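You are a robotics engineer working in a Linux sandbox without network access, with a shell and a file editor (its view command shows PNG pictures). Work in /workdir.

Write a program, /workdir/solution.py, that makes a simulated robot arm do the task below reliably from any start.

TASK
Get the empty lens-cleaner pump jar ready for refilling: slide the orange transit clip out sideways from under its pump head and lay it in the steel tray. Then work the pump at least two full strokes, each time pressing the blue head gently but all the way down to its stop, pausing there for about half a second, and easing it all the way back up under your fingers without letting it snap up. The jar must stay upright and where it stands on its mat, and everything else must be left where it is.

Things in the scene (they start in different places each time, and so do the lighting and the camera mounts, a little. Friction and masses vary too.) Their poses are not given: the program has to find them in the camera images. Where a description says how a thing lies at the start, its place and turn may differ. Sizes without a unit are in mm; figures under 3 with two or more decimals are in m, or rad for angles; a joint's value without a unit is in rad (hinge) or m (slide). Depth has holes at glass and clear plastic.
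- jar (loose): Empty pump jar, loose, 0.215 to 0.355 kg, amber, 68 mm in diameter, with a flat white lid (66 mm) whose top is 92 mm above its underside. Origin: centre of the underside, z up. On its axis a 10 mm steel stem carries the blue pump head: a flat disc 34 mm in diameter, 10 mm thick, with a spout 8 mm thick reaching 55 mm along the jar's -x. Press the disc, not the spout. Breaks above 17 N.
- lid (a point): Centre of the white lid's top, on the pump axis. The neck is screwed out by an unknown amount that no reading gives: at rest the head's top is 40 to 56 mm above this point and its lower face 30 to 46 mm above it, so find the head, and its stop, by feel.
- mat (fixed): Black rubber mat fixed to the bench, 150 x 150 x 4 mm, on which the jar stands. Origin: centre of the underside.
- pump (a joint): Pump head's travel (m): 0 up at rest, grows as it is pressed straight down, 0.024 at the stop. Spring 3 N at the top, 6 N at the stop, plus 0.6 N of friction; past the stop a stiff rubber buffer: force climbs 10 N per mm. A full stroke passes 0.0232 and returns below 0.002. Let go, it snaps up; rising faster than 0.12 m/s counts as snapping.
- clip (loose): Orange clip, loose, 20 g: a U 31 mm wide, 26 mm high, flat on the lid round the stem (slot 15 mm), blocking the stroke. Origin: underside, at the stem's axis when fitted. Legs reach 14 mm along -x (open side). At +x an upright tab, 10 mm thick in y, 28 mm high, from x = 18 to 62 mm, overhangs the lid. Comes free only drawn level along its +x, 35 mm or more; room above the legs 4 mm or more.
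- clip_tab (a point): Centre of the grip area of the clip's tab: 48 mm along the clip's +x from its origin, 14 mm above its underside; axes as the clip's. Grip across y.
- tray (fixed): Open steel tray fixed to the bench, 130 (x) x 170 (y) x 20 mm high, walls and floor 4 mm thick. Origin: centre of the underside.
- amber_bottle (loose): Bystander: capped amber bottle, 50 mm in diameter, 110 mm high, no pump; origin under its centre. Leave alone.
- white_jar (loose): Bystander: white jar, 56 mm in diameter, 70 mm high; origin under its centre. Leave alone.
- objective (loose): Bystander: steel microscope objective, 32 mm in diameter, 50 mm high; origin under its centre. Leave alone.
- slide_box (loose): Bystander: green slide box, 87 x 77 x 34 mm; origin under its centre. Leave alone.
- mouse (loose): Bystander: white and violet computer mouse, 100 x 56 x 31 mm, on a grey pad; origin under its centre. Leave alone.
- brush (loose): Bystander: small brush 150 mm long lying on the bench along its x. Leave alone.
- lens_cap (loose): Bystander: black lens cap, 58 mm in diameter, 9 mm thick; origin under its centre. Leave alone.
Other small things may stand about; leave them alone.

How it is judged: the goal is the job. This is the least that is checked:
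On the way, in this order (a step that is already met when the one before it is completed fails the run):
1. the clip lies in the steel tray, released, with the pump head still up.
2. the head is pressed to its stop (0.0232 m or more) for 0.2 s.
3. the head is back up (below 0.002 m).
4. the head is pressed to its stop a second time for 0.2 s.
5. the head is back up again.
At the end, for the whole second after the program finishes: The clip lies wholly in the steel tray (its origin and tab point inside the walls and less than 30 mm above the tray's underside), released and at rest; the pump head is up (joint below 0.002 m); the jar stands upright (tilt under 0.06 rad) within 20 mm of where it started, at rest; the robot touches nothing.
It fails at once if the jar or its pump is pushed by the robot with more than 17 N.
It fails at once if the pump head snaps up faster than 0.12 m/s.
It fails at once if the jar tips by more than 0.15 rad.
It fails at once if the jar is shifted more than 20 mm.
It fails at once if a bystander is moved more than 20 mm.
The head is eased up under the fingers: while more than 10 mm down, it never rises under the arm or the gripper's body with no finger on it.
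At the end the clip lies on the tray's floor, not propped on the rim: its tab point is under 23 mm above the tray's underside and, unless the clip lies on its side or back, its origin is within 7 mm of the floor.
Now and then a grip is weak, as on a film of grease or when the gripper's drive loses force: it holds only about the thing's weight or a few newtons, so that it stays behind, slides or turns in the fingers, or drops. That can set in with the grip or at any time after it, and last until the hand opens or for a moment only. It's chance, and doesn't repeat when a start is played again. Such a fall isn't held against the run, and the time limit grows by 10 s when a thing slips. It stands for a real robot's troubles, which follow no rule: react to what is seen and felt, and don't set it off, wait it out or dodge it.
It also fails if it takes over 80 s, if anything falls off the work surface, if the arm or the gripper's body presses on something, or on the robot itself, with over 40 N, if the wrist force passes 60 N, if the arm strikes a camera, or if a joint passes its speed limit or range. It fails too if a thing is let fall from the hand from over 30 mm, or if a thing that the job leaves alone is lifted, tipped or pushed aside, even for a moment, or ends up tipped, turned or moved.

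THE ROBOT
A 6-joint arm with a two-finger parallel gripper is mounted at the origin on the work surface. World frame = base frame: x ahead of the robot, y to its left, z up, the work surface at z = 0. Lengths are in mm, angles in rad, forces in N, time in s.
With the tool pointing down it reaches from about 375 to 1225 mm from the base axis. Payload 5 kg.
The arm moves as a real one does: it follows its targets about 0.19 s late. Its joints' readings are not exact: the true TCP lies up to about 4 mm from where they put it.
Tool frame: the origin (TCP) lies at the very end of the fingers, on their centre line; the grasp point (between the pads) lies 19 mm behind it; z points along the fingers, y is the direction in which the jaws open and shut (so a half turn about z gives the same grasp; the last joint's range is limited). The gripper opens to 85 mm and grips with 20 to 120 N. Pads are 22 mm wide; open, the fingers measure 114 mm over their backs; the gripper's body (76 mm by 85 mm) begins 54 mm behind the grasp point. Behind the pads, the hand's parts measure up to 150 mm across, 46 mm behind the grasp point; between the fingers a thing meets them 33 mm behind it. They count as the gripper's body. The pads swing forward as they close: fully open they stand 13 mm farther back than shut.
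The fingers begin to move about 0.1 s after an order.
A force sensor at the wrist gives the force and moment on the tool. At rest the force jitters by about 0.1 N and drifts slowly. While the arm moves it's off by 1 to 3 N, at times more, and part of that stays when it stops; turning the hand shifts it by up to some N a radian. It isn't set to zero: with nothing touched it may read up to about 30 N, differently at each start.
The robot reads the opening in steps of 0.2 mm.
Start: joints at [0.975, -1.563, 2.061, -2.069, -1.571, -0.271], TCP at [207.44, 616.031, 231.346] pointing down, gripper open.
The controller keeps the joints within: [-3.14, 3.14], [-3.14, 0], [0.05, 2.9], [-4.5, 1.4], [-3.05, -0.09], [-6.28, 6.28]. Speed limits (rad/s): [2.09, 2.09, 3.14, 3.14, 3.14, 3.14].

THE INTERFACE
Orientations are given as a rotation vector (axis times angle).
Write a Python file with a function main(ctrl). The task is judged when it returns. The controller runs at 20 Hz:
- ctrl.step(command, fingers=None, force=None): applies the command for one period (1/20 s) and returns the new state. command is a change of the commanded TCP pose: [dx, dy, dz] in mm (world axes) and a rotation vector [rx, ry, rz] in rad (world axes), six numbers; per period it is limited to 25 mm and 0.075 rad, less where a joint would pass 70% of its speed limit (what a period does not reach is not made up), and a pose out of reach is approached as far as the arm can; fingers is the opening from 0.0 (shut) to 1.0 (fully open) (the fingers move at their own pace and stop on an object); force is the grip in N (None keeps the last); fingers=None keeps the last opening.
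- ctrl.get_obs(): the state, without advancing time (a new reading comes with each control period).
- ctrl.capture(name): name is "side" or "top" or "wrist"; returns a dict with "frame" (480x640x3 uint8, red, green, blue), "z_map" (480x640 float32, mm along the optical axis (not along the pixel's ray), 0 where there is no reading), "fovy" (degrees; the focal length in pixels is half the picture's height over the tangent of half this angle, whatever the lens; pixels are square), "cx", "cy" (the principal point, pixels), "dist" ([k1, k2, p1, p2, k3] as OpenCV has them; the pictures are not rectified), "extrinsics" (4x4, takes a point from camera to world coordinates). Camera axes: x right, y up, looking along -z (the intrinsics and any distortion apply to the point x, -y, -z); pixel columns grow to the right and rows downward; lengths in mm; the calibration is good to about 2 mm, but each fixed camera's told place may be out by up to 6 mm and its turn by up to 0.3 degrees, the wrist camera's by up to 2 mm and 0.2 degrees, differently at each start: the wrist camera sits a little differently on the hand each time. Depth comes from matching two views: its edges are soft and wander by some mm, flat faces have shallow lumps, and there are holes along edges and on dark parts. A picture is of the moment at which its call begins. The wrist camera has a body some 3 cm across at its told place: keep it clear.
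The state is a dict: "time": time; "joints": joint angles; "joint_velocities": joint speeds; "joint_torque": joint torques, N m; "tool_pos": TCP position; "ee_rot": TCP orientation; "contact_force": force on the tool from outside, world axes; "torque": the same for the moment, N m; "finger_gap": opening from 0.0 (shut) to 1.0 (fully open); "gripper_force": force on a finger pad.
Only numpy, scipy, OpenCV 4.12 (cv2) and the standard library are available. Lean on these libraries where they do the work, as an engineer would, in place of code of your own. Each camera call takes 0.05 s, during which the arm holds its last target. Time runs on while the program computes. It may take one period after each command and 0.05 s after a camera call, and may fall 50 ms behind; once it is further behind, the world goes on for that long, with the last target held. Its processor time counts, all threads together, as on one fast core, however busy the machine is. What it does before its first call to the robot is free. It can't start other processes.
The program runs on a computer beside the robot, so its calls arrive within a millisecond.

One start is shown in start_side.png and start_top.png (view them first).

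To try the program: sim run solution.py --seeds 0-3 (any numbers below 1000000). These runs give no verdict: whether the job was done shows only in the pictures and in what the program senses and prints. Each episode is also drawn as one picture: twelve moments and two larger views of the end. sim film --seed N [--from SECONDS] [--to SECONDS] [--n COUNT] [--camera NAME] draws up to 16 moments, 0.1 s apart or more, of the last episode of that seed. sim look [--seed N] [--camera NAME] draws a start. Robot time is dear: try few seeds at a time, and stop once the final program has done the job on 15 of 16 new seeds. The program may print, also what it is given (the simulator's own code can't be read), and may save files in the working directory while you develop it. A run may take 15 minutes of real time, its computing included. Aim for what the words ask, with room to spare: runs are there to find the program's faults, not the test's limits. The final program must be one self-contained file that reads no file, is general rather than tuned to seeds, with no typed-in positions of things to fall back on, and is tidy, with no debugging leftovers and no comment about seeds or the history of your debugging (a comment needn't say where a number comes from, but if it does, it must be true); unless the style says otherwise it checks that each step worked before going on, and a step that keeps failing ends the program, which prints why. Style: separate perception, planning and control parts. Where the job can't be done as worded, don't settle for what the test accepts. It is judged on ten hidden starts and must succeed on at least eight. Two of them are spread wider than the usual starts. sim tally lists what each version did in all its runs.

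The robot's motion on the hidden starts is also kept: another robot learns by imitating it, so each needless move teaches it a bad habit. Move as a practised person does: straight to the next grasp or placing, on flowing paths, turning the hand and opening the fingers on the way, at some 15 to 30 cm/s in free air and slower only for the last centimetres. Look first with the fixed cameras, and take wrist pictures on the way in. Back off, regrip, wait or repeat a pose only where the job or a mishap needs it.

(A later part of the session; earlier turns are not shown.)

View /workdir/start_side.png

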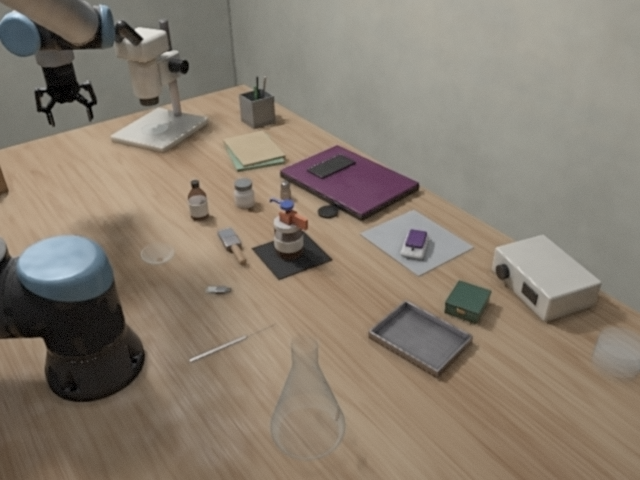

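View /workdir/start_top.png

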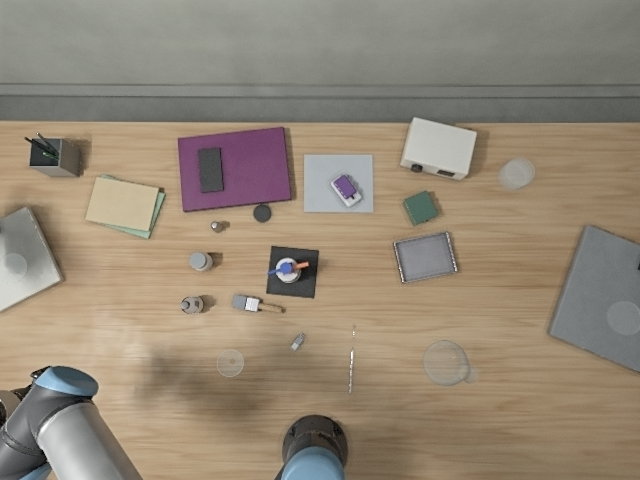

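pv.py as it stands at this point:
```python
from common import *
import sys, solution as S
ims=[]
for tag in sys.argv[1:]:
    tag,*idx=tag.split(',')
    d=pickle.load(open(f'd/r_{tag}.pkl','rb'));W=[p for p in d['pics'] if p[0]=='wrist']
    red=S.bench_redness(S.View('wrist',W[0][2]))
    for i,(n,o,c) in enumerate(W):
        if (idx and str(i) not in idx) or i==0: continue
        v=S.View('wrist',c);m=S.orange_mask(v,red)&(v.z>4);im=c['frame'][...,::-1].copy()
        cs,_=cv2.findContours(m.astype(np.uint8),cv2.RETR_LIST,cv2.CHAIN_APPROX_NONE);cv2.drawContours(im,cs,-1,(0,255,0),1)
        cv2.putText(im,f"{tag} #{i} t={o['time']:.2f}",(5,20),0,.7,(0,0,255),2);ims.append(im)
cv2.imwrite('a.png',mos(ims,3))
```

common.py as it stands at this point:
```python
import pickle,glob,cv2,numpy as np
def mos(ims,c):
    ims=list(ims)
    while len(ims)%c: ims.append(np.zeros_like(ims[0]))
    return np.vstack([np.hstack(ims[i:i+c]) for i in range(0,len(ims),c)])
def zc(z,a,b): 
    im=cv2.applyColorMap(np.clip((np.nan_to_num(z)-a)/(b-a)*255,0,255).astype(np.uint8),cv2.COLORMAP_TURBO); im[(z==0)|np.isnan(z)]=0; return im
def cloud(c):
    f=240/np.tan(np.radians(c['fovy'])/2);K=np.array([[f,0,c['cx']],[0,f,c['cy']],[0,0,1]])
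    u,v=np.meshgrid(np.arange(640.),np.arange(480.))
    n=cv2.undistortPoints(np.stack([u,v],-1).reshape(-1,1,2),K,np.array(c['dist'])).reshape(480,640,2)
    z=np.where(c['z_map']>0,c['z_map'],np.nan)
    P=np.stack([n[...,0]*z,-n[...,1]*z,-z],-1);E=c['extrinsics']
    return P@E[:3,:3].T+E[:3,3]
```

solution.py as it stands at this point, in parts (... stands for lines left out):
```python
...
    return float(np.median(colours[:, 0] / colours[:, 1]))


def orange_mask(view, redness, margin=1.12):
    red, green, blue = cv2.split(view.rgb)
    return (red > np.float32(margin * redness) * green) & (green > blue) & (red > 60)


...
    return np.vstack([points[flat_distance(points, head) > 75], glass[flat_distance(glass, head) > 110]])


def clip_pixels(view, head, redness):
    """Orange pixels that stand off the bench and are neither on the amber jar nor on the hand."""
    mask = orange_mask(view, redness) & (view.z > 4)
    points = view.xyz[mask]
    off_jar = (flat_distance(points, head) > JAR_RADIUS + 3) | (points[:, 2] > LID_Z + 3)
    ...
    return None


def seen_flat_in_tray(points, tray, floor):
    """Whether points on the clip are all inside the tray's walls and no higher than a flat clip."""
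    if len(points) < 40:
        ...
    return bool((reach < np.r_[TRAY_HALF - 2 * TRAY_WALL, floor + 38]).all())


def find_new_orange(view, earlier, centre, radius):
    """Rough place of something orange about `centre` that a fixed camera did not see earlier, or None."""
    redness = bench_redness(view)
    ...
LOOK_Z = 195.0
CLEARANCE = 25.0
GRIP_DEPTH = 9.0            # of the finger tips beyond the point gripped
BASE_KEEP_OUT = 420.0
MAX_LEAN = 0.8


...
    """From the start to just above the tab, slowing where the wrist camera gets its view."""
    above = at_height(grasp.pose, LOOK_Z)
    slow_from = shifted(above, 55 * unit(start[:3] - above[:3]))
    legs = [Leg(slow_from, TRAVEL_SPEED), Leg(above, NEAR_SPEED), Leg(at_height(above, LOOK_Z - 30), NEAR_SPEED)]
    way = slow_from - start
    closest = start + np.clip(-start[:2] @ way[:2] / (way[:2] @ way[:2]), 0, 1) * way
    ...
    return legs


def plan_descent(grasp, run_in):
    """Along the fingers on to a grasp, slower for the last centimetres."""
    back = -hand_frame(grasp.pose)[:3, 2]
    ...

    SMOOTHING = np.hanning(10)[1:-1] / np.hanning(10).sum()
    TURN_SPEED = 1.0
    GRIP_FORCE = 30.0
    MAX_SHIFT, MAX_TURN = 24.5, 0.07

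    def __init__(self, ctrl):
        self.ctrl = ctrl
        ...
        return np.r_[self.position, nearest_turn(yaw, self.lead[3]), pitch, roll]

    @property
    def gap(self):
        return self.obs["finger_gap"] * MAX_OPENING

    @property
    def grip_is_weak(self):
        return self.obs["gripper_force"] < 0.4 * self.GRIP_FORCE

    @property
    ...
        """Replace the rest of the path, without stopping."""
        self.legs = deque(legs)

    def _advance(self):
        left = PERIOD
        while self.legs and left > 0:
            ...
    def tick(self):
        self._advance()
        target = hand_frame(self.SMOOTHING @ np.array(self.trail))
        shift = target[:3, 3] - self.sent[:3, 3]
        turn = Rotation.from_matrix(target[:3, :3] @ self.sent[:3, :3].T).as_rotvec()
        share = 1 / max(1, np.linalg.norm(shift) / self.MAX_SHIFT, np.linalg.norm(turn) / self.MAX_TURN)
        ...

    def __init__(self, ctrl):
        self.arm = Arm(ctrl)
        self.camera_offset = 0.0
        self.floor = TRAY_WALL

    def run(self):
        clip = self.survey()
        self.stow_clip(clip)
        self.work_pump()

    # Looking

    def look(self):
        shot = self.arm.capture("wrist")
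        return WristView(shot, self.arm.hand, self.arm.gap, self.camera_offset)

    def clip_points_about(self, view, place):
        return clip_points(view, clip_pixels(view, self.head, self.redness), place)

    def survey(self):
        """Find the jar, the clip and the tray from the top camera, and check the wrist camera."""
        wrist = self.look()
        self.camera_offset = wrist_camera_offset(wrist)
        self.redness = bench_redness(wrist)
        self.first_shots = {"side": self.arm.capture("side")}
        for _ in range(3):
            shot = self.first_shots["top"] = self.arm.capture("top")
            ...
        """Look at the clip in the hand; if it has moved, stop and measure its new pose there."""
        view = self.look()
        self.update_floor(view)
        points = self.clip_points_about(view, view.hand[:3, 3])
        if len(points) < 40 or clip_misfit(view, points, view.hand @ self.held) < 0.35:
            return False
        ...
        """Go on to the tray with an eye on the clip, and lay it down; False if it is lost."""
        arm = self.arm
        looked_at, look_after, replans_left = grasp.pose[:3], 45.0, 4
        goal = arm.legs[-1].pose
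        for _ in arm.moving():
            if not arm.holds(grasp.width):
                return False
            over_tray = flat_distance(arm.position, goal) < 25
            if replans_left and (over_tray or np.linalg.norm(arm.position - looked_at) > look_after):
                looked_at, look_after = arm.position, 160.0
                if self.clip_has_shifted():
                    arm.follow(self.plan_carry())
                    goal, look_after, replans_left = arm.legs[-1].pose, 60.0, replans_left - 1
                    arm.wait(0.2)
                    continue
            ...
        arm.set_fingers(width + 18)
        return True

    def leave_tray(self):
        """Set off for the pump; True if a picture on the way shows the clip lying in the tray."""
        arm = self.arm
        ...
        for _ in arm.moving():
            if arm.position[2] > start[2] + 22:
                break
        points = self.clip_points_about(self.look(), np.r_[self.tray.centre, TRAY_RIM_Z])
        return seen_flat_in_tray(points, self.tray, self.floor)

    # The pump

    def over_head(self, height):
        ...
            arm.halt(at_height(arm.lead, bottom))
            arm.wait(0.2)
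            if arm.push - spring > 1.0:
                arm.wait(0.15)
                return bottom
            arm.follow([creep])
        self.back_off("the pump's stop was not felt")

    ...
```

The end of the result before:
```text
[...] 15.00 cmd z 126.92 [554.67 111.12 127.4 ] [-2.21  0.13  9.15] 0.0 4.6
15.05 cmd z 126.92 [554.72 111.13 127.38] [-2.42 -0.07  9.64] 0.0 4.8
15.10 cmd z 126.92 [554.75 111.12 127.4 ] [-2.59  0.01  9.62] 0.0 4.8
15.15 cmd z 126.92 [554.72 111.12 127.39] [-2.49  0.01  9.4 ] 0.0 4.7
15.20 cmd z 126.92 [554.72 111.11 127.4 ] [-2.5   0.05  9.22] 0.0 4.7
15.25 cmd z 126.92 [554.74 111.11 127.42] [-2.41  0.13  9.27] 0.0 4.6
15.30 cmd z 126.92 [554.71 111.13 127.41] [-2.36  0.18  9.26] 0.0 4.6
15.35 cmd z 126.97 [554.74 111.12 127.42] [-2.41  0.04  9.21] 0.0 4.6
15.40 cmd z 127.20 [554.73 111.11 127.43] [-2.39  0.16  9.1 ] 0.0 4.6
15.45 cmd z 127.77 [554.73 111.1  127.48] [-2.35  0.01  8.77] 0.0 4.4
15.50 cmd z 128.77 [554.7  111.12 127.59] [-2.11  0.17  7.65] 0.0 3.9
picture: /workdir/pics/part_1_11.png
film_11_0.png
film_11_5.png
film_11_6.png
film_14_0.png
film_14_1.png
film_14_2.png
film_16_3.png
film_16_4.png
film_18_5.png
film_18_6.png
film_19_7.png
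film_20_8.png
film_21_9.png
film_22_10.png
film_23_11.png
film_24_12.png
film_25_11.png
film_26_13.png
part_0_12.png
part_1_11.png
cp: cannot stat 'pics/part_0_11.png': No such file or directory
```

```bash
cd /workdir; python3 - <<'E'
s=open('solution.py').read()
def rep(a,b):
    global s
    assert s.count(a)==1,a
    s=s.replace(a,b)
def cut(a,b,new):
    global s
    i=s.index(a);j=s.index(b,i)
    s=s[:i]+new+s[j:]
cut("        if roll:\n","    def leave_tray",'''        if roll:
            lift = (max(arm.lead[2] - touch[2], 0.0) + 2) * UP
            arm.move([Leg(shifted(touch, lift), FINE_SPEED)], 1.0)
            arm.follow([Leg(shifted(pose, lift), FINE_SPEED) for pose in roll])
            for _ in arm.moving(2.0):
                if arm.push - np.median(recent) > 8:
                    arm.shift_path(0.5 * UP)
        arm.set_fingers(width + 18)
        return True

''')
rep('''    def _advance(self):''','''    def shift_path(self, offset):
        self.lead = shifted(self.lead, offset)
        self.trail.extend([shifted(pose, offset) for pose in self.trail])
        self.follow([Leg(shifted(pose, offset), speed) for pose, speed in self.legs])

    def _advance(self):''')
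rep("< 0.4 * self.GRIP_FORCE","< 0.6 * self.GRIP_FORCE")
open('solution.py','w').write(s)
E
r(){ echo "== $1"; echo $1 > mode.txt; sim run dev.py --seeds $2 | grep -v -e '^  printed' -e ' run$' -e update_head -e survey| cut -c1-170; }
r "droop 45 9.95 0.9" 11; r "drop 150 20 0.15" 14,15;  r "roll 90 0 1.35 25" 16
```

```text
== droop 45 9.95 0.9
seed 11: ran (26.1 s)
  peaks (forces smoothed over 0.04 s; joint_speed as a share of its limit): {'wrist_N': 10.51, 'joint_speed': 0.52}
    3.85 reach_fitted_clip (array([498.2, 132.3, 151.1]), array([461.88, 100.89, 101.28,   0.71,   0.  ,   0.  ]))
    4.80 take True
    5.25 clip_has_shifted False
    the clip is not where it should be: looking for it
    7.40 search_clip (array([420.6,  35.4,  14.1]), array([-0.01, -0.01,  1.  ]), array([0.63, 0.77, 0.01]))
    10.05 reach_loose_clip Grasp(pose=array([429.15476163,  46.03819684,  49.23728338,   0.8859951 ,
             0.        ,   0.        ]), width=np.float64(10.0), opening=np.float64(34.0))
    10.80 take True
    11.10 clip_has_shifted False
    11.75 clip_has_shifted False
    11.85 clip_has_shifted False
    15.70 lay_down True
    16.30 leave_tray True
    18.65 feel_for_head (np.float64(152.27332972918322), -2.5840529526697393)
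    20.30 press_to_stop 127.2317856403502
    23.15 press_to_stop 127.15930716217932
    done: the clip is in the tray and the pump has made two full strokes
    tag -2684
seed 11 drawn, picture: /workdir/pics/film_27_11.png
== drop 150 20 0.15
seed 14: ran (25.45 s)
  peaks (forces smoothed over 0.04 s; joint_speed as a share of its limit): {'wrist_N': 10.29, 'joint_speed': 0.28}
    4.75 reach_fitted_clip (array([586.3, -59.1, 144. ]), array([ 598.07, -105.66,  101.6 ,    1.82,    0.  ,    0.  ]))
    5.70 take True
    6.20 clip_has_shifted False
    the clip has moved in the fingers
    6.95 clip_has_shifted (array([45.3, -2.1, 45.4]), array([-1.  ,  0.04, -0.03]))
    the clip is not where it should be: looking for it
    8.85 search_clip (array([ 515.8, -264.7,    5.9]), array([ 0.3 , -0.89,  0.35]), array([-0.1 ,  0.34,  0.94]))
    11.10 reach_loose_clip Grasp(pose=array([ 527.36077904, -299.1323945 ,   25.41733709,    1.88885525,
              0.        ,    0.        ]), width=np.float64(10.0), opening=np.float64(34.0))
    11.85 take True
    12.20 clip_has_shifted False
    12.55 clip_has_shifted False
    15.00 lay_down True
    15.55 leave_tray True
    18.00 feel_for_head (np.float64(144.58722282542934), -1.1391972663248666)
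    19.65 press_to_stop 119.54920364862178
    22.50 press_to_stop 119.43242622471125
    done: the clip is in the tray and the pump has made two full strokes
    tag -1225
seed 15: ran (24.7 s, 0.05 s of it while the program computed)
  peaks (forces smoothed over 0.04 s; joint_speed as a share of its limit): {'wrist_N': 10.37, 'joint_speed': 0.27}
    4.15 reach_fitted_clip (array([568.7,  96.8, 145.1]), array([542.63,  56.46, 103.03,   1.  ,   0.  ,   0.  ]))
    5.10 take True
    5.55 clip_has_shifted False
    the clip has moved in the fingers
    6.30 clip_has_shifted (array([47.6,  2.5, 13.3]), array([-1.  , -0.03, -0.01]))
    the clip is not where it should be: looking for it
    8.15 search_clip (array([ 553.5, -141.3,    1.9]), array([-0.2 , -0.98, -0.  ]), array([ 0.02, -0.  ,  1.  ]))
    10.50 reach_loose_clip Grasp(pose=array([ 544.92238746, -184.42506315,    6.87952344,    1.36843475,
              0.        ,    0.        ]), width=np.float64(10.0), opening=np.float64(34.0))
    11.25 take True
    11.55 clip_has_shifted False
    12.20 clip_has_shifted False
    12.35 clip_has_shifted False
    13.55 lay_down True
    14.10 leave_tray True
    17.15 feel_for_head (np.float64(144.67490526659785), 2.3502371672735065)
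    18.90 press_to_stop 119.34197387798908
    21.75 press_to_stop 119.24682423354368
    done: the clip is in the tray and the pump has made two full strokes
    tag 2038
seed 14 drawn, picture: /workdir/pics/film_29_14.png
seed 15 drawn, picture: /workdir/pics/film_29_15.png
== roll 90 0 1.35 25
seed 16: ran (26.7 s)
  peaks (forces smoothed over 0.04 s; joint_speed as a share of its limit): {'wrist_N': 13.51, 'joint_speed': 0.31}
    3.85 reach_fitted_clip (array([446.8, 146.1, 137.8]), array([465.78, 102.03, 102.13,   1.98,   0.  ,   0.  ]))
    4.80 take True
    5.25 clip_has_shifted False
    the clip is not where it should be: looking for it
    11.55 search_clip (array([495.3,   9.5,  18.6]), array([ 0.29, -0.94,  0.19]), array([-0.96, -0.29,  0.04]))
    13.90 reach_loose_clip Grasp(pose=array([ 4.95585924e+02, -3.82977328e+01,  1.89163971e+01,  1.86716718e+00,
            3.00000000e-01,  0.00000000e+00]), width=np.float64(28.0), opening=np.float64(52.0))
    14.65 take True
    15.00 clip_has_shifted False
    15.30 clip_has_shifted False
    16.65 lay_down True
    17.20 leave_tray True
    19.25 feel_for_head (np.float64(137.94601716860686), 2.832424265549776)
    20.95 press_to_stop 112.75419452464504
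    23.75 press_to_stop 112.79050789227406
    done: the clip is in the tray and the pump has made two full strokes
    tag 2805
seed 16 drawn, picture: /workdir/pics/film_30_16.png
```

```bash
cd /workdir; python3 pv.py -2684,3,6,7 -1225,4,6,7 2805,3,5,6 2038,4,5,8
```

View /workdir/a.png

View /workdir/pics/film_27_11.png

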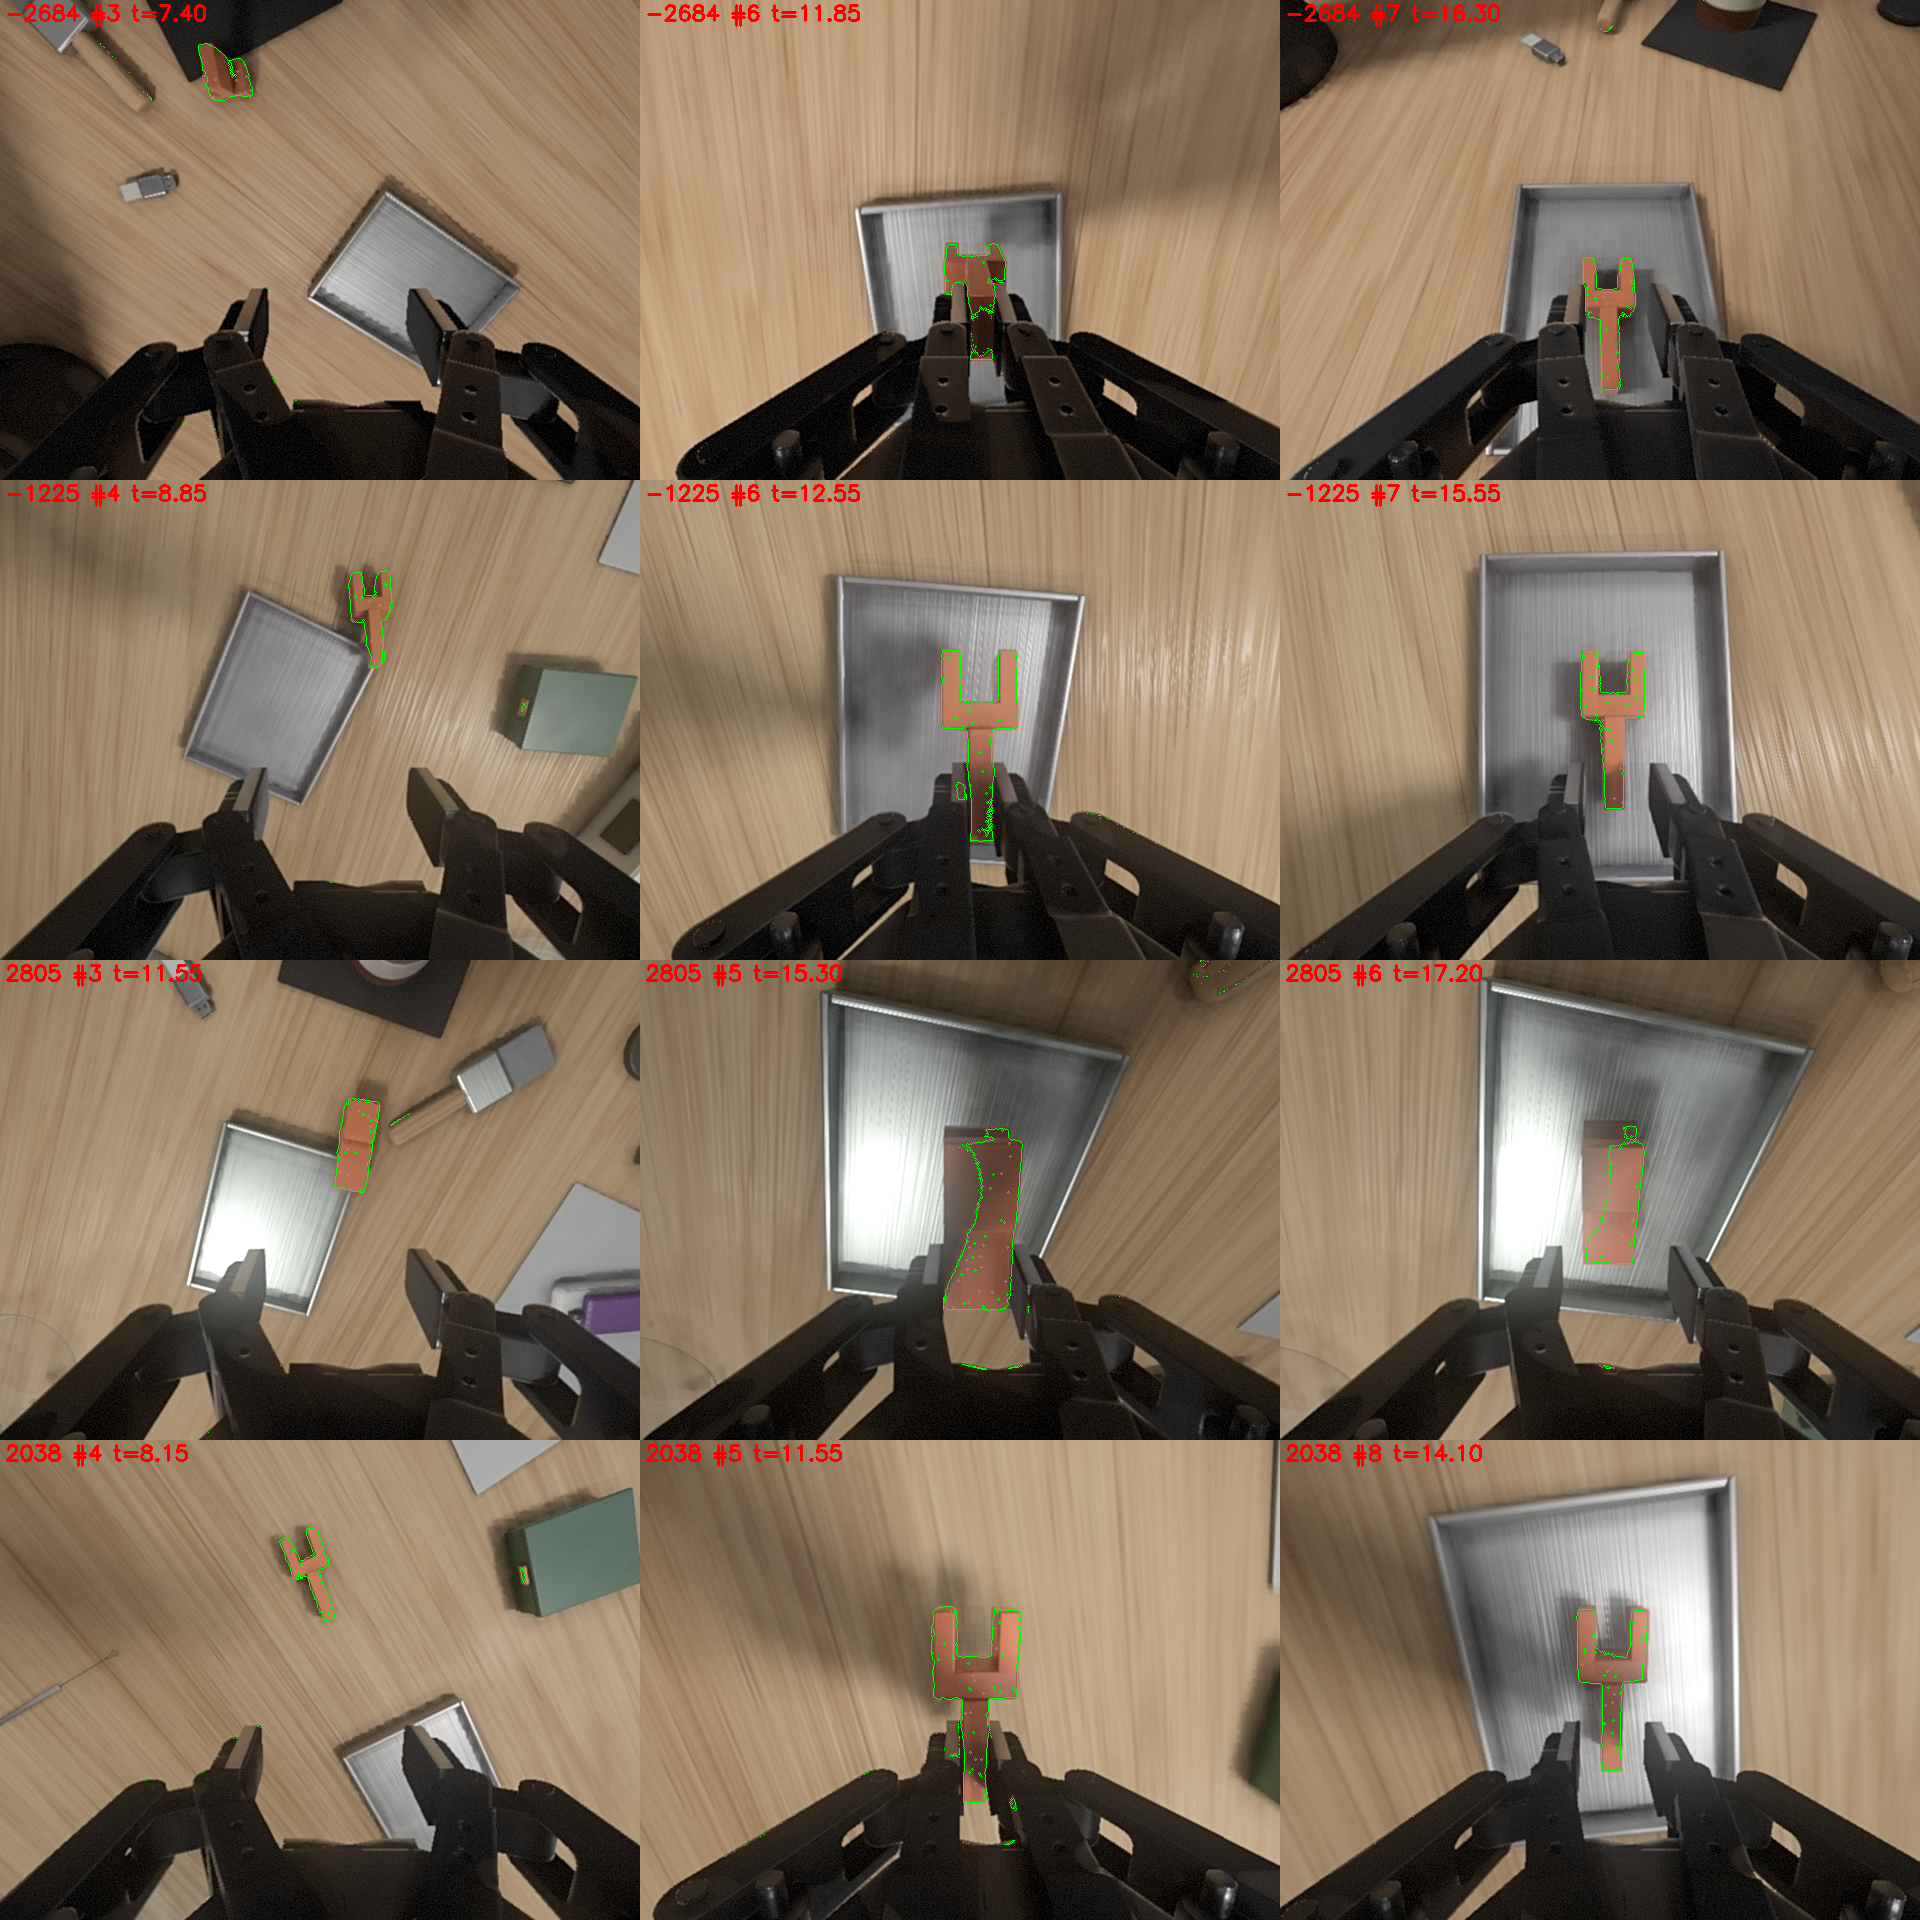

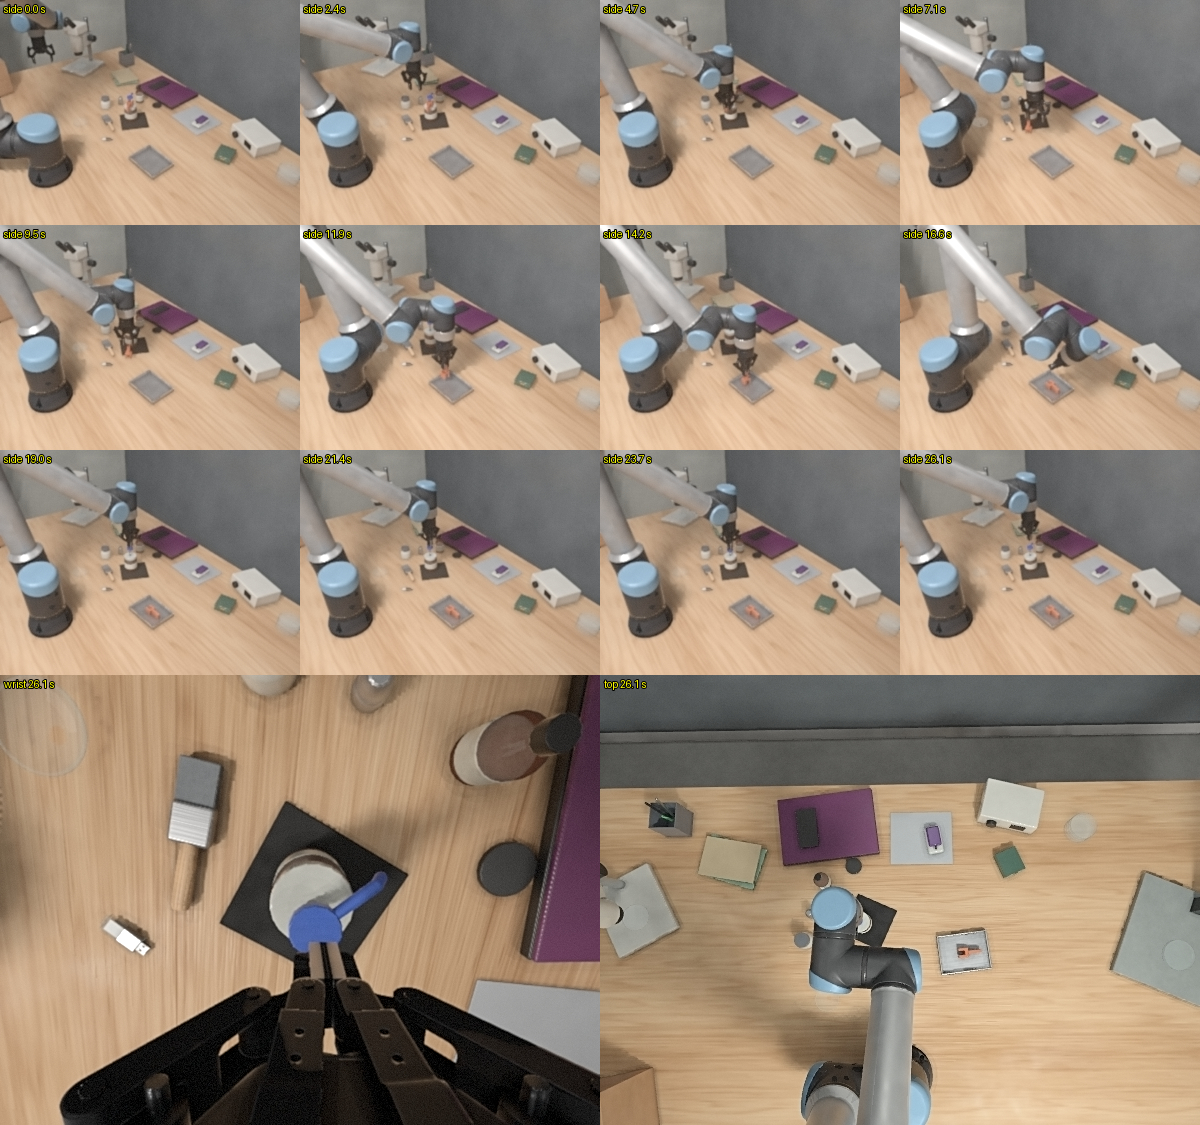

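```bash
cd /workdir; python3 - <<'E'
s=open('solution.py').read()
def rep(a,b):
    global s
    assert s.count(a)==1,a
    s=s.replace(a,b)
def cut(a,b,new):
    global s
    i=s.index(a);j=s.index(b,i)
    s=s[:i]+new+s[j:]
rep("def orange_mask(view, redness, margin=1.12):","def orange_mask(view, redness, margin):\n    \"\"\"Pixels redder than the bench by the factor `margin`, and neither purple nor black.\"\"\"")
rep("(green > blue) & (red > 60)","(blue < np.float32(1.08) * green) & (red > 60)")
rep("def clip_pixels(view, head, redness):","def clip_pixels(view, head, redness, margin=1.12):")
rep("mask = orange_mask(view, redness) & (view.z > 4)","mask = orange_mask(view, redness, margin) & (view.z > 4)")
cut("    def clip_points_about","    def survey","")
rep("self.clip_points_about(view, view.hand[:3, 3])","clip_points(view, clip_pixels(view, self.head, self.redness), view.hand[:3, 3])")
cut("        points = self.clip_points_about(self.look()","    # The pump",'''        return seen_flat_in_tray(self.look(), self.head, self.redness, self.tray, self.floor)

''')
cut("def seen_flat_in_tray","def find_new_orange",'''def seen_flat_in_tray(view, head, redness, tray, floor):
    """Whether the clip is seen well inside the tray's walls and no higher than a flat clip is."""
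    for margin in (1.12, 1.0):          # glare from the steel may wash out its colour
        points = clip_points(view, clip_pixels(view, head, redness, margin), np.r_[tray.centre, TRAY_RIM_Z])
        if len(points) >= 40:
            reach = np.percentile(np.abs(tray_coordinates(tray, points)), 95, axis=0)
            return bool((reach < np.r_[TRAY_HALF - 2 * TRAY_WALL, floor + 38]).all())
    return False


''')
cut("    legs = [Leg(slow_from, TRAVEL_SPEED)","def plan_descent",'''    return [Leg(slow_from, TRAVEL_SPEED), Leg(above, NEAR_SPEED), Leg(shifted(above, -30 * UP), NEAR_SPEED)]


''')
rep("BASE_KEEP_OUT = 420.0\n","")
rep("    GRIP_FORCE = 30.0\n","    GRIP_FORCE = 30.0\n    LEAST_REACH = 380.0\n")
rep('''        shift = target[:3, 3] - self.sent''','''        target[:2, 3] *= max(1, self.LEAST_REACH / np.linalg.norm(target[:2, 3]))
        shift = target[:3, 3] - self.sent''')
rep('''    @property
    def gap(self):''','''    @property
    def destination(self):
        return self.legs[-1].pose if self.legs else self.lead

    @property
    def gap(self):''')
rep("        goal = arm.legs[-1].pose\n","")
rep("flat_distance(arm.position, goal) < 25","flat_distance(arm.position, arm.destination) < 25")
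rep("goal, look_after, replans_left = arm.legs[-1].pose, 60.0, replans_left - 1","look_after, replans_left = 60.0, replans_left - 1")
rep('''        self.camera_offset = 0.0
        self.floor = TRAY_WALL
''','''        self.camera_offset = 0.0
        self.redness = None         # of the bench, in the wrist camera
        self.first_shots = {}       # the fixed cameras' pictures of the start
        self.head = None            # centre of the pump head's top, at rest
        self.spout_heading = None
        self.tray = None
        self.floor = TRAY_WALL      # height of the tray's floor
        self.clutter = None         # points on the things that stand about
        self.held = None            # the clip's pose in the hand's frame
''')
rep('self.first_shots = {"side": self.arm.capture("side")}','self.first_shots["side"] = self.arm.capture("side")')
rep('''                arm.wait(0.15)
                return bottom''','''                arm.wait(0.15)
                print(f"stroke: {top - arm.position[2]:.1f} mm, held on the stop with {arm.push - unloaded:.1f} N")
                return bottom''')
open('solution.py','w').write(s)
E
cat > cl.py <<'E'
from common import *
import solution as S
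for f in sorted(glob.glob('d/r_*.pkl')):
    d=pickle.load(open(f,'rb'));L=d['log'];P=np.array([o['tool_pos'] for _,_,o in L]);T=np.array([o['time'] for _,_,o in L]);g=np.array([o['finger_gap'] for _,_,o in L])
    head=P[-1]-[0,0,40];r=S.flat_distance(P,head)
    m=(r<32)&(r>6);v=np.linalg.norm(np.diff(P,axis=0),axis=1)/np.diff(T);vz=np.diff(P[:,2])/np.diff(T)
    k=((r<3)&(P[:,2]<head[2]+3))[1:]
    print(f,'clear %.1f'%(P[m,2].min()-head[2]),'vmax %.0f'%v.max(),'rise %.0f'%vz[k].max())
E
python3 cl.py; python3 -m pyflakes solution.py; awk 'length>120' solution.py; sed -n '/^# ---.* control/,$p' solution.py
```

```text
d/r_-1225.pkl clear 22.7 vmax 270 rise 53
d/r_-1490.pkl clear 21.5 vmax 283 rise 54
d/r_-2684.pkl clear 18.1 vmax 277 rise 46
d/r_-3300.pkl clear 21.4 vmax 284 rise 55
d/r_2038.pkl clear 19.3 vmax 285 rise 54
d/r_2805.pkl clear 22.0 vmax 270 rise 56
d/r_2881.pkl clear 21.2 vmax 270 rise 49
d/r_3786.pkl clear 22.0 vmax 270 rise 55
d/r_4522.pkl clear 23.4 vmax 270 rise 46
# ---------------------------------------------------------------------------- control

class Arm:
    """Runs a lead point along straight legs and commands a smoothed copy of it."""

    SMOOTHING = np.hanning(10)[1:-1] / np.hanning(10).sum()
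    TURN_SPEED = 1.0
    GRIP_FORCE = 30.0
    LEAST_REACH = 380.0
    MAX_SHIFT, MAX_TURN = 24.5, 0.07

    def __init__(self, ctrl):
        self.ctrl = ctrl
        self.obs = ctrl.get_obs()
        self.opening = MAX_OPENING
        self.idle_pads = 0          # periods for which the pads have felt nothing
        self.sent = self.hand
        self.lead = np.zeros(6)
        self.halt()

    @property
    def position(self):
        return np.array(self.obs["tool_pos"])

    @property
    def hand(self):
        return frame(Rotation.from_rotvec(self.obs["ee_rot"]).as_matrix(), self.position)

    @property
    def pose(self):
        yaw, pitch, roll = Rotation.from_matrix(self.hand[:3, :3] @ FINGERS_DOWN).as_euler("ZYX")
        return np.r_[self.position, nearest_turn(yaw, self.lead[3]), pitch, roll]

    @property
    def destination(self):
        return self.legs[-1].pose if self.legs else self.lead

    @property
    def gap(self):
        return self.obs["finger_gap"] * MAX_OPENING

    @property
    def grip_is_weak(self):
        return self.obs["gripper_force"] < 0.6 * self.GRIP_FORCE

    @property
    def push(self):
        """Upward force on the tool, the sensor's offset included."""
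        return self.obs["contact_force"][2]

    def holds(self, width):
        return self.gap > width - 5 and self.idle_pads < 6

    def halt(self, pose=None):
        """Drop the rest of the path and stay at `pose`, by default where the hand is."""
        self.lead = self.pose if pose is None else pose
        self.trail = deque([self.lead] * len(self.SMOOTHING), len(self.SMOOTHING))
        self.legs = deque()

    def brake(self):
        """Drop the rest of the path and let the hand run out to its last command."""
        self.halt(self.SMOOTHING @ np.array(self.trail))

    def follow(self, legs):
        """Replace the rest of the path, without stopping."""
        self.legs = deque(legs)

    def shift_path(self, offset):
        self.lead = shifted(self.lead, offset)
        self.trail.extend([shifted(pose, offset) for pose in self.trail])
        self.follow([Leg(shifted(pose, offset), speed) for pose, speed in self.legs])

    def _advance(self):
        left = PERIOD
        while self.legs and left > 0:
            pose, speed = self.legs[0]
            way = pose - self.lead
            needed = max(np.linalg.norm(way[:3]) / speed, np.linalg.norm(way[3:]) / self.TURN_SPEED)
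            self.lead = self.legs.popleft().pose if needed <= left else self.lead + way * left / needed
            left -= needed
        self.trail.append(self.lead)

    def tick(self):
        self._advance()
        target = hand_frame(self.SMOOTHING @ np.array(self.trail))
        target[:2, 3] *= max(1, self.LEAST_REACH / np.linalg.norm(target[:2, 3]))
        shift = target[:3, 3] - self.sent[:3, 3]
        turn = Rotation.from_matrix(target[:3, :3] @ self.sent[:3, :3].T).as_rotvec()
        share = 1 / max(1, np.linalg.norm(shift) / self.MAX_SHIFT, np.linalg.norm(turn) / self.MAX_TURN)
        shift, turn = share * shift, share * turn
        self.sent = frame(Rotation.from_rotvec(turn).as_matrix() @ self.sent[:3, :3], self.sent[:3, 3] + shift)
        self.obs = self.ctrl.step(np.r_[shift, turn], self.opening / MAX_OPENING, self.GRIP_FORCE)
        self.idle_pads = self.idle_pads + 1 if self.obs["gripper_force"] <= 0 else 0

    def moving(self, tolerance=0.6):
        """Yields after each period until the hand has reached the end of its path."""
        late = 0
        while late < 20:
            self.tick()
            yield
            late = 0 if self.legs else late + 1
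            error = self.pose - self.lead
            if late >= 4 and np.linalg.norm(error[:3]) + 100 * np.linalg.norm(error[3:]) < tolerance:
                return

    def move(self, legs, tolerance=0.6):
        """Follow legs to their end, making up for what the controller did not carry out."""
        self.follow(legs)
        for _ in range(3):
            for _ in self.moving(tolerance):
                pass
            if np.linalg.norm(self.position - self.lead[:3]) < tolerance + 1:
                return
            self.sent = self.hand
        raise Failure("the arm does not reach its target")

    def wait(self, seconds):
        for _ in range(round(seconds / PERIOD)):
            self.tick()

    def set_fingers(self, opening):
        """Move the fingers until they arrive or stop on something."""
        self.opening = opening
        for period in range(30):
            before = self.gap
            self.tick()
            if abs(self.gap - opening) < 3 or (period >= 4 and abs(self.gap - before) < 0.3):
                return

    def capture(self, name):
        """A picture, with the state brought up to its moment; the path keeps its time meanwhile."""
        self.obs = self.ctrl.get_obs()
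        shot = self.ctrl.capture(name)
        self._advance()
        return shot


# ---------------------------------------------------------------------------- the job

class Job:
    CLIP_ATTEMPTS = 5
    TOUCH_FORCE = 1.6
    PUMP_FORCE_LIMIT = 13.5

    def __init__(self, ctrl):
        self.arm = Arm(ctrl)
        self.camera_offset = 0.0
        self.redness = None         # of the bench, in the wrist camera
        self.first_shots = {}       # the fixed cameras' pictures of the start
        self.head = None            # centre of the pump head's top, at rest
        self.spout_heading = None
        self.tray = None
        self.floor = TRAY_WALL      # height of the tray's floor
        self.clutter = None         # points on the things that stand about
        self.held = None            # the clip's pose in the hand's frame

    def run(self):
        clip = self.survey()
        self.stow_clip(clip)
        self.work_pump()

    # Looking

    def look(self):
        shot = self.arm.capture("wrist")
        return WristView(shot, self.arm.hand, self.arm.gap, self.camera_offset)

    def survey(self):
        """Find the jar, the clip and the tray from the top camera, and check the wrist camera."""
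        wrist = self.look()
        self.camera_offset = wrist_camera_offset(wrist)
        self.redness = bench_redness(wrist)
        self.first_shots["side"] = self.arm.capture("side")
        for _ in range(3):
            shot = self.first_shots["top"] = self.arm.capture("top")
            top = View("top", shot, -bench_height(View("top", shot)) * UP)
            self.head, self.tray = find_head(top, 0.45), find_tray(top)
            clip = None if self.head is None else find_fitted_clip(top, self.head, bench_redness(top))
            if clip is not None and self.tray is not None:
                self.spout_heading = heading(-clip[:3, 0])
                self.clutter = find_obstacles(top, self.head)
                return clip
        raise Failure("the top camera does not show the " + ("jar's head and clip" if clip is None else "tray"))

    def obstacles(self):
        return np.vstack([self.clutter, jar_points(self.head, self.spout_heading)])

    def update_head(self, view):
        head = find_head(view, 0.15)
        if head is not None:
            self.head = head

    def update_floor(self, view):
        floor = tray_floor(view, self.tray)
        if floor is not None:
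            self.floor = floor

    def search_clip(self):
        """After a mishap: rise, find the clip, and return its pose with the picture of it."""
        arm = self.arm
        arm.opening = 60.0
        raised = at_height(arm.lead, LOOK_Z)
        arm.move([Leg(at_height(arm.lead, min(arm.lead[2] + 60, LOOK_Z)), NEAR_SPEED),
                  Leg(np.r_[raised[:4], 0, 0], TRAVEL_SPEED)], 3.0)
        middle = (self.head[:2] + self.tray.centre) / 2
        lookouts = [middle, self.head[:2], self.tray.centre]
        for _ in range(6):
            view = self.look()
            self.update_head(view)
            self.update_floor(view)
            clip = find_loose_clip(view, self.head, self.redness)
            if clip is not None:
                place, height = transform(clip, CLIP_MIDDLE), LOOK_Z
                x, y, _ = into(view.hand, place)
                if 5 < x < 170 and abs(y) < 130:
                    return clip, view
            else:
                place, height = self.spot_clip(middle), LOOK_Z
                if place is None or flat_distance(place, view.origin) < 50:
                    if not lookouts:
                        break
                    place, height = lookouts.pop(0), LOOK_Z + 70
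            goal = np.r_[place[:2] - 50 * view.hand[:2, 0], height, arm.lead[3:]]
            arm.move([Leg(goal, TRAVEL_SPEED)], 3.0)
        raise Failure("the clip slipped away and cannot be found")

    def spot_clip(self, middle):
        radius = flat_distance(self.head, middle) + 150
        for name, earlier in self.first_shots.items():
            place = find_new_orange(View(name, self.arm.capture(name)), View(name, earlier), middle, radius)
            if place is not None:
                return place
        return None

    # The clip

    def stow_clip(self, rough):
        clip, grasp = self.reach_fitted_clip(rough)
        for attempts_left in reversed(range(self.CLIP_ATTEMPTS)):
            if self.take(clip, grasp) and self.carry_to_tray(grasp) and self.leave_tray():
                return
            print("the clip is not where it should be: looking for it")
            self.arm.brake()
            self.arm.set_fingers(grasp.opening)
            clip, view = self.search_clip()
            if lies_in_tray(clip, self.tray, self.floor):
                self.arm.follow(self.route_to_head(self.arm.lead))
                return
            if attempts_left:
                grasp = self.reach_loose_clip(clip, view)
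        raise Failure("the clip could not be laid in the tray")

    def reach_fitted_clip(self, rough):
        """Go to the tab, correcting the aim from a wrist picture taken on the way in."""
        arm = self.arm
        grasp = plan_tab_grasp(rough, arm.lead[3])
        arm.opening = grasp.opening
        arm.follow(plan_approach(arm.lead, grasp))
        for _ in arm.moving():
            if flat_distance(arm.position, grasp.pose) > 25:
                continue
            view = self.look()
            head = find_head(view, 0.15)
            clip = None if head is None else find_fitted_clip(view, head, self.redness)
            if clip is not None and abs(clip[2, 3] - LID_Z) < 8:
                break
        else:
            raise Failure("the wrist camera does not show the clip on the jar")
        top_camera_error = head[:2] - self.head[:2]
        self.tray = self.tray._replace(centre=self.tray.centre + top_camera_error)
        self.clutter = self.clutter + np.r_[top_camera_error, 0]
        self.head, self.floor = head, TRAY_WALL + clip[2, 3] - LID_Z
        grasp = plan_tab_grasp(clip, arm.lead[3])
        arm.move(plan_descent(grasp, max(arm.lead[2] - grasp.pose[2] - 20, 25)))
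        return clip, grasp

    def reach_loose_clip(self, clip, view):
        arm = self.arm
        if is_on_jar(clip, self.head):
            grasp = plan_tab_grasp(clip, arm.lead[3])
        else:
            seen = view.points(3)
            around = np.vstack([seen[seen[:, 2] < LOOK_Z - 25], jar_points(self.head, self.spout_heading)])
            grasp = plan_pickup(clip, around, arm.lead[3])
            if grasp is None:
                raise Failure("the clip lies where the hand cannot get at it without a collision")
        arm.opening = grasp.opening
        run_in = (LOOK_Z - 20 - grasp.pose[2]) / -hand_frame(grasp.pose)[2, 2]
        arm.move(plan_descent(grasp, run_in))
        return grasp

    def take(self, clip, grasp):
        """Grip the clip and set off; a grip that gives way while it can be put back is taken anew."""
        arm = self.arm
        for regrips_left in (3, 2, 1, 0):
            arm.set_fingers(0.0)
            if abs(arm.gap - grasp.width) > 4:
                return False
            self.held = np.linalg.inv(arm.hand) @ clip
            arm.follow(self.plan_carry())
            for _ in arm.moving():
                if np.linalg.norm(arm.position - grasp.pose[:3]) > 10:
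                    return True
                if arm.grip_is_weak and regrips_left:
                    break
            print("the grip is weak: gripping again")
            arm.halt()
            arm.move([Leg(grasp.pose, FINE_SPEED)], 1.0)
            arm.set_fingers(grasp.width + 8)
        return False

    def plan_carry(self):
        """Legs from where the clip is held to a little above the tray's floor."""
        pose = self.arm.lead
        clip = hand_frame(pose) @ self.held
        if is_on_jar(clip, self.head):
            legs = plan_draw(pose, clip, self.head)
        else:
            lift = max(0.0, TRAY_RIM_Z + 15 - transform(clip, CLIP_CORNERS)[:, 2].min())
            legs = [Leg(shifted(pose, -lift * hand_frame(pose)[:3, 2]), NEAR_SPEED)]
        touch = plan_laying(pose, self.held, self.tray, self.floor, self.head)[0]
        load = transform(clip, CLIP_CORNERS) - pose[:3]
        legs += plan_route(legs[-1].pose, shifted(touch, 45 * UP), self.obstacles(), load)
        return legs + [Leg(shifted(touch, 12 * UP), NEAR_SPEED)]

    def clip_has_shifted(self):
        """Look at the clip in the hand; if it has moved, stop and measure its new pose there."""
        view = self.look()
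        self.update_floor(view)
        points = clip_points(view, clip_pixels(view, self.head, self.redness), view.hand[:3, 3])
        if len(points) < 40 or clip_misfit(view, points, view.hand @ self.held) < 0.35:
            return False
        print("the clip has moved in the fingers")
        self.arm.brake()
        misfit, clip = fit_clip(view, points, view.hand[:3, :3] @ TURNS_IN_JAWS @ self.held[:3, :3])
        if misfit < 0.5:
            self.held = np.linalg.inv(view.hand) @ clip
        return True

    def carry_to_tray(self, grasp):
        """Go on to the tray with an eye on the clip, and lay it down; False if it is lost."""
        arm = self.arm
        looked_at, look_after, replans_left = grasp.pose[:3], 45.0, 4
        for _ in arm.moving():
            if not arm.holds(grasp.width):
                return False
            over_tray = flat_distance(arm.position, arm.destination) < 25
            if replans_left and (over_tray or np.linalg.norm(arm.position - looked_at) > look_after):
                looked_at, look_after = arm.position, 160.0
                if self.clip_has_shifted():
                    arm.follow(self.plan_carry())
                    look_after, replans_left = 60.0, replans_left - 1
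                    arm.wait(0.2)
                    continue
            if over_tray:
                break
        return self.lay_down(grasp.width)

    def lay_down(self, width):
        """Lower the clip until the floor is felt, and let go; False if it is lost before."""
        arm = self.arm
        touch, *roll = plan_laying(arm.lead, self.held, self.tray, self.floor, self.head)
        arm.follow([leg for leg in arm.legs if leg.pose[2] > touch[2] + 20]
                   + [Leg(shifted(touch, 12 * UP), NEAR_SPEED), Leg(shifted(touch, 1.3 * UP), FINE_SPEED),
                      Leg(shifted(touch, -3 * UP), CREEP_SPEED)])
        recent = deque([arm.push], 6)
        for _ in arm.moving():
            if not arm.holds(width):
                return False
            if arm.push - np.median(recent) > (self.TOUCH_FORCE if arm.position[2] < touch[2] + 2 else 8.0):
                break
            recent.append(arm.push)
        arm.halt(at_height(touch, arm.position[2] + 0.4))
        if roll:
            lift = (max(arm.lead[2] - touch[2], 0.0) + 2) * UP
            arm.move([Leg(shifted(touch, lift), FINE_SPEED)], 1.0)
            arm.follow([Leg(shifted(pose, lift), FINE_SPEED) for pose in roll])
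            for _ in arm.moving(2.0):
                if arm.push - np.median(recent) > 8:
                    arm.shift_path(0.5 * UP)
        arm.set_fingers(width + 18)
        return True

    def leave_tray(self):
        """Set off for the pump; True if a picture on the way shows the clip lying in the tray."""
        arm = self.arm
        start = arm.lead
        clear = shifted(start, -45 * hand_frame(start)[:3, 2])
        arm.follow([Leg(clear, NEAR_SPEED)] + self.route_to_head(clear))
        for _ in arm.moving():
            if arm.position[2] > start[2] + 22:
                break
        return seen_flat_in_tray(self.look(), self.head, self.redness, self.tray, self.floor)

    # The pump

    def over_head(self, height):
        return np.r_[self.head + height * UP, self.arm.lead[3], 0, 0]

    def route_to_head(self, start):
        return plan_route(start, self.over_head(CLEARANCE + 5), self.obstacles())

    def work_pump(self):
        arm = self.arm
        arm.opening = 0.0
        arm.legs.append(Leg(self.over_head(12), FINE_SPEED))
        for _ in arm.moving():
            if flat_distance(arm.position, self.head) < 70:
                break
        self.update_head(self.look())
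        top, unloaded = self.feel_for_head()
        bottom = self.press_to_stop(top, top - STROKE + 0.6, unloaded)
        arm.move([Leg(at_height(arm.lead, bottom + STROKE + 3), STROKE_SPEED)], 1.0)
        self.press_to_stop(bottom + STROKE + 0.8, bottom + 1.1, arm.push)
        arm.move([Leg(at_height(arm.lead, bottom + STROKE + 6), STROKE_SPEED),
                  Leg(self.over_head(40), NEAR_SPEED)], 1.0)
        height = head_height(self.look(), self.head)
        if height is None or height < self.head[2] - 2:
            raise Failure("the pump head is not seen back up")

    def feel_for_head(self):
        """Come down on the head; returns the TCP's height at the touch and the force before it."""
        arm = self.arm
        legs = [leg for leg in arm.legs if flat_distance(leg.pose, self.head) > 15]
        if arm.lead[2] > self.head[2] + CLEARANCE:
            legs.append(Leg(self.over_head(CLEARANCE + 5), NEAR_SPEED))
        arm.follow(legs + [Leg(self.over_head(5.5), 100.0), Leg(self.over_head(-8), FEEL_SPEED)])
        recent, last_z = deque([arm.push], 7), arm.position[2]
        for _ in arm.moving():
            if arm.position[2] < self.head[2] + 7 and arm.push - np.median(recent) > self.TOUCH_FORCE:
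                return last_z, float(np.median(recent))
            recent.append(arm.push)
            last_z = arm.position[2]
        self.back_off("the pump head was not felt where it was seen")

    def press_to_stop(self, top, creep_from, unloaded):
        """Press until the buffer is felt and pause there; returns the command that holds it down."""
        arm = self.arm
        creep = Leg(at_height(arm.lead, top - STROKE - 8), CREEP_SPEED)
        arm.follow([Leg(at_height(arm.lead, creep_from), STROKE_SPEED), creep])
        recent, head_was_up = deque([arm.push], 8), False
        for _ in arm.moving():
            travel, spring = top - arm.position[2], np.median(recent)
            head_was_up |= travel < 3 and arm.push - unloaded > self.TOUCH_FORCE
            if arm.push - unloaded > self.PUMP_FORCE_LIMIT:
                self.back_off("the pump head is blocked")
            if travel > 10 and not head_was_up:
                self.back_off("the pump head was not up before the stroke")
            if travel < STROKE - 1.5 or arm.push - spring < self.TOUCH_FORCE:
                recent.append(arm.push)
                continue
            # The arm lags and yields under load: give back part of the command's lead, not all.
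            bottom = max(arm.sent[2, 3] + 0.1 * CREEP_SPEED, arm.position[2] - 0.6)
            arm.halt(at_height(arm.lead, bottom))
            arm.wait(0.2)
            if arm.push - spring > 1.0:
                arm.wait(0.15)
                print(f"stroke: {top - arm.position[2]:.1f} mm, held on the stop with {arm.push - unloaded:.1f} N")
                return bottom
            arm.follow([creep])
        self.back_off("the pump's stop was not felt")

    def back_off(self, reason):
        """Let the head up slowly, then give up."""
        self.arm.halt()
        self.arm.move([Leg(self.over_head(15), STROKE_SPEED)], 1.0)
        raise Failure(reason)


def main(ctrl):
    try:
        Job(ctrl).run()
    except Failure as failure:
        print("stopped:", failure)
    else:
        print("done: the clip is in the tray and the pump has made two full strokes")
```

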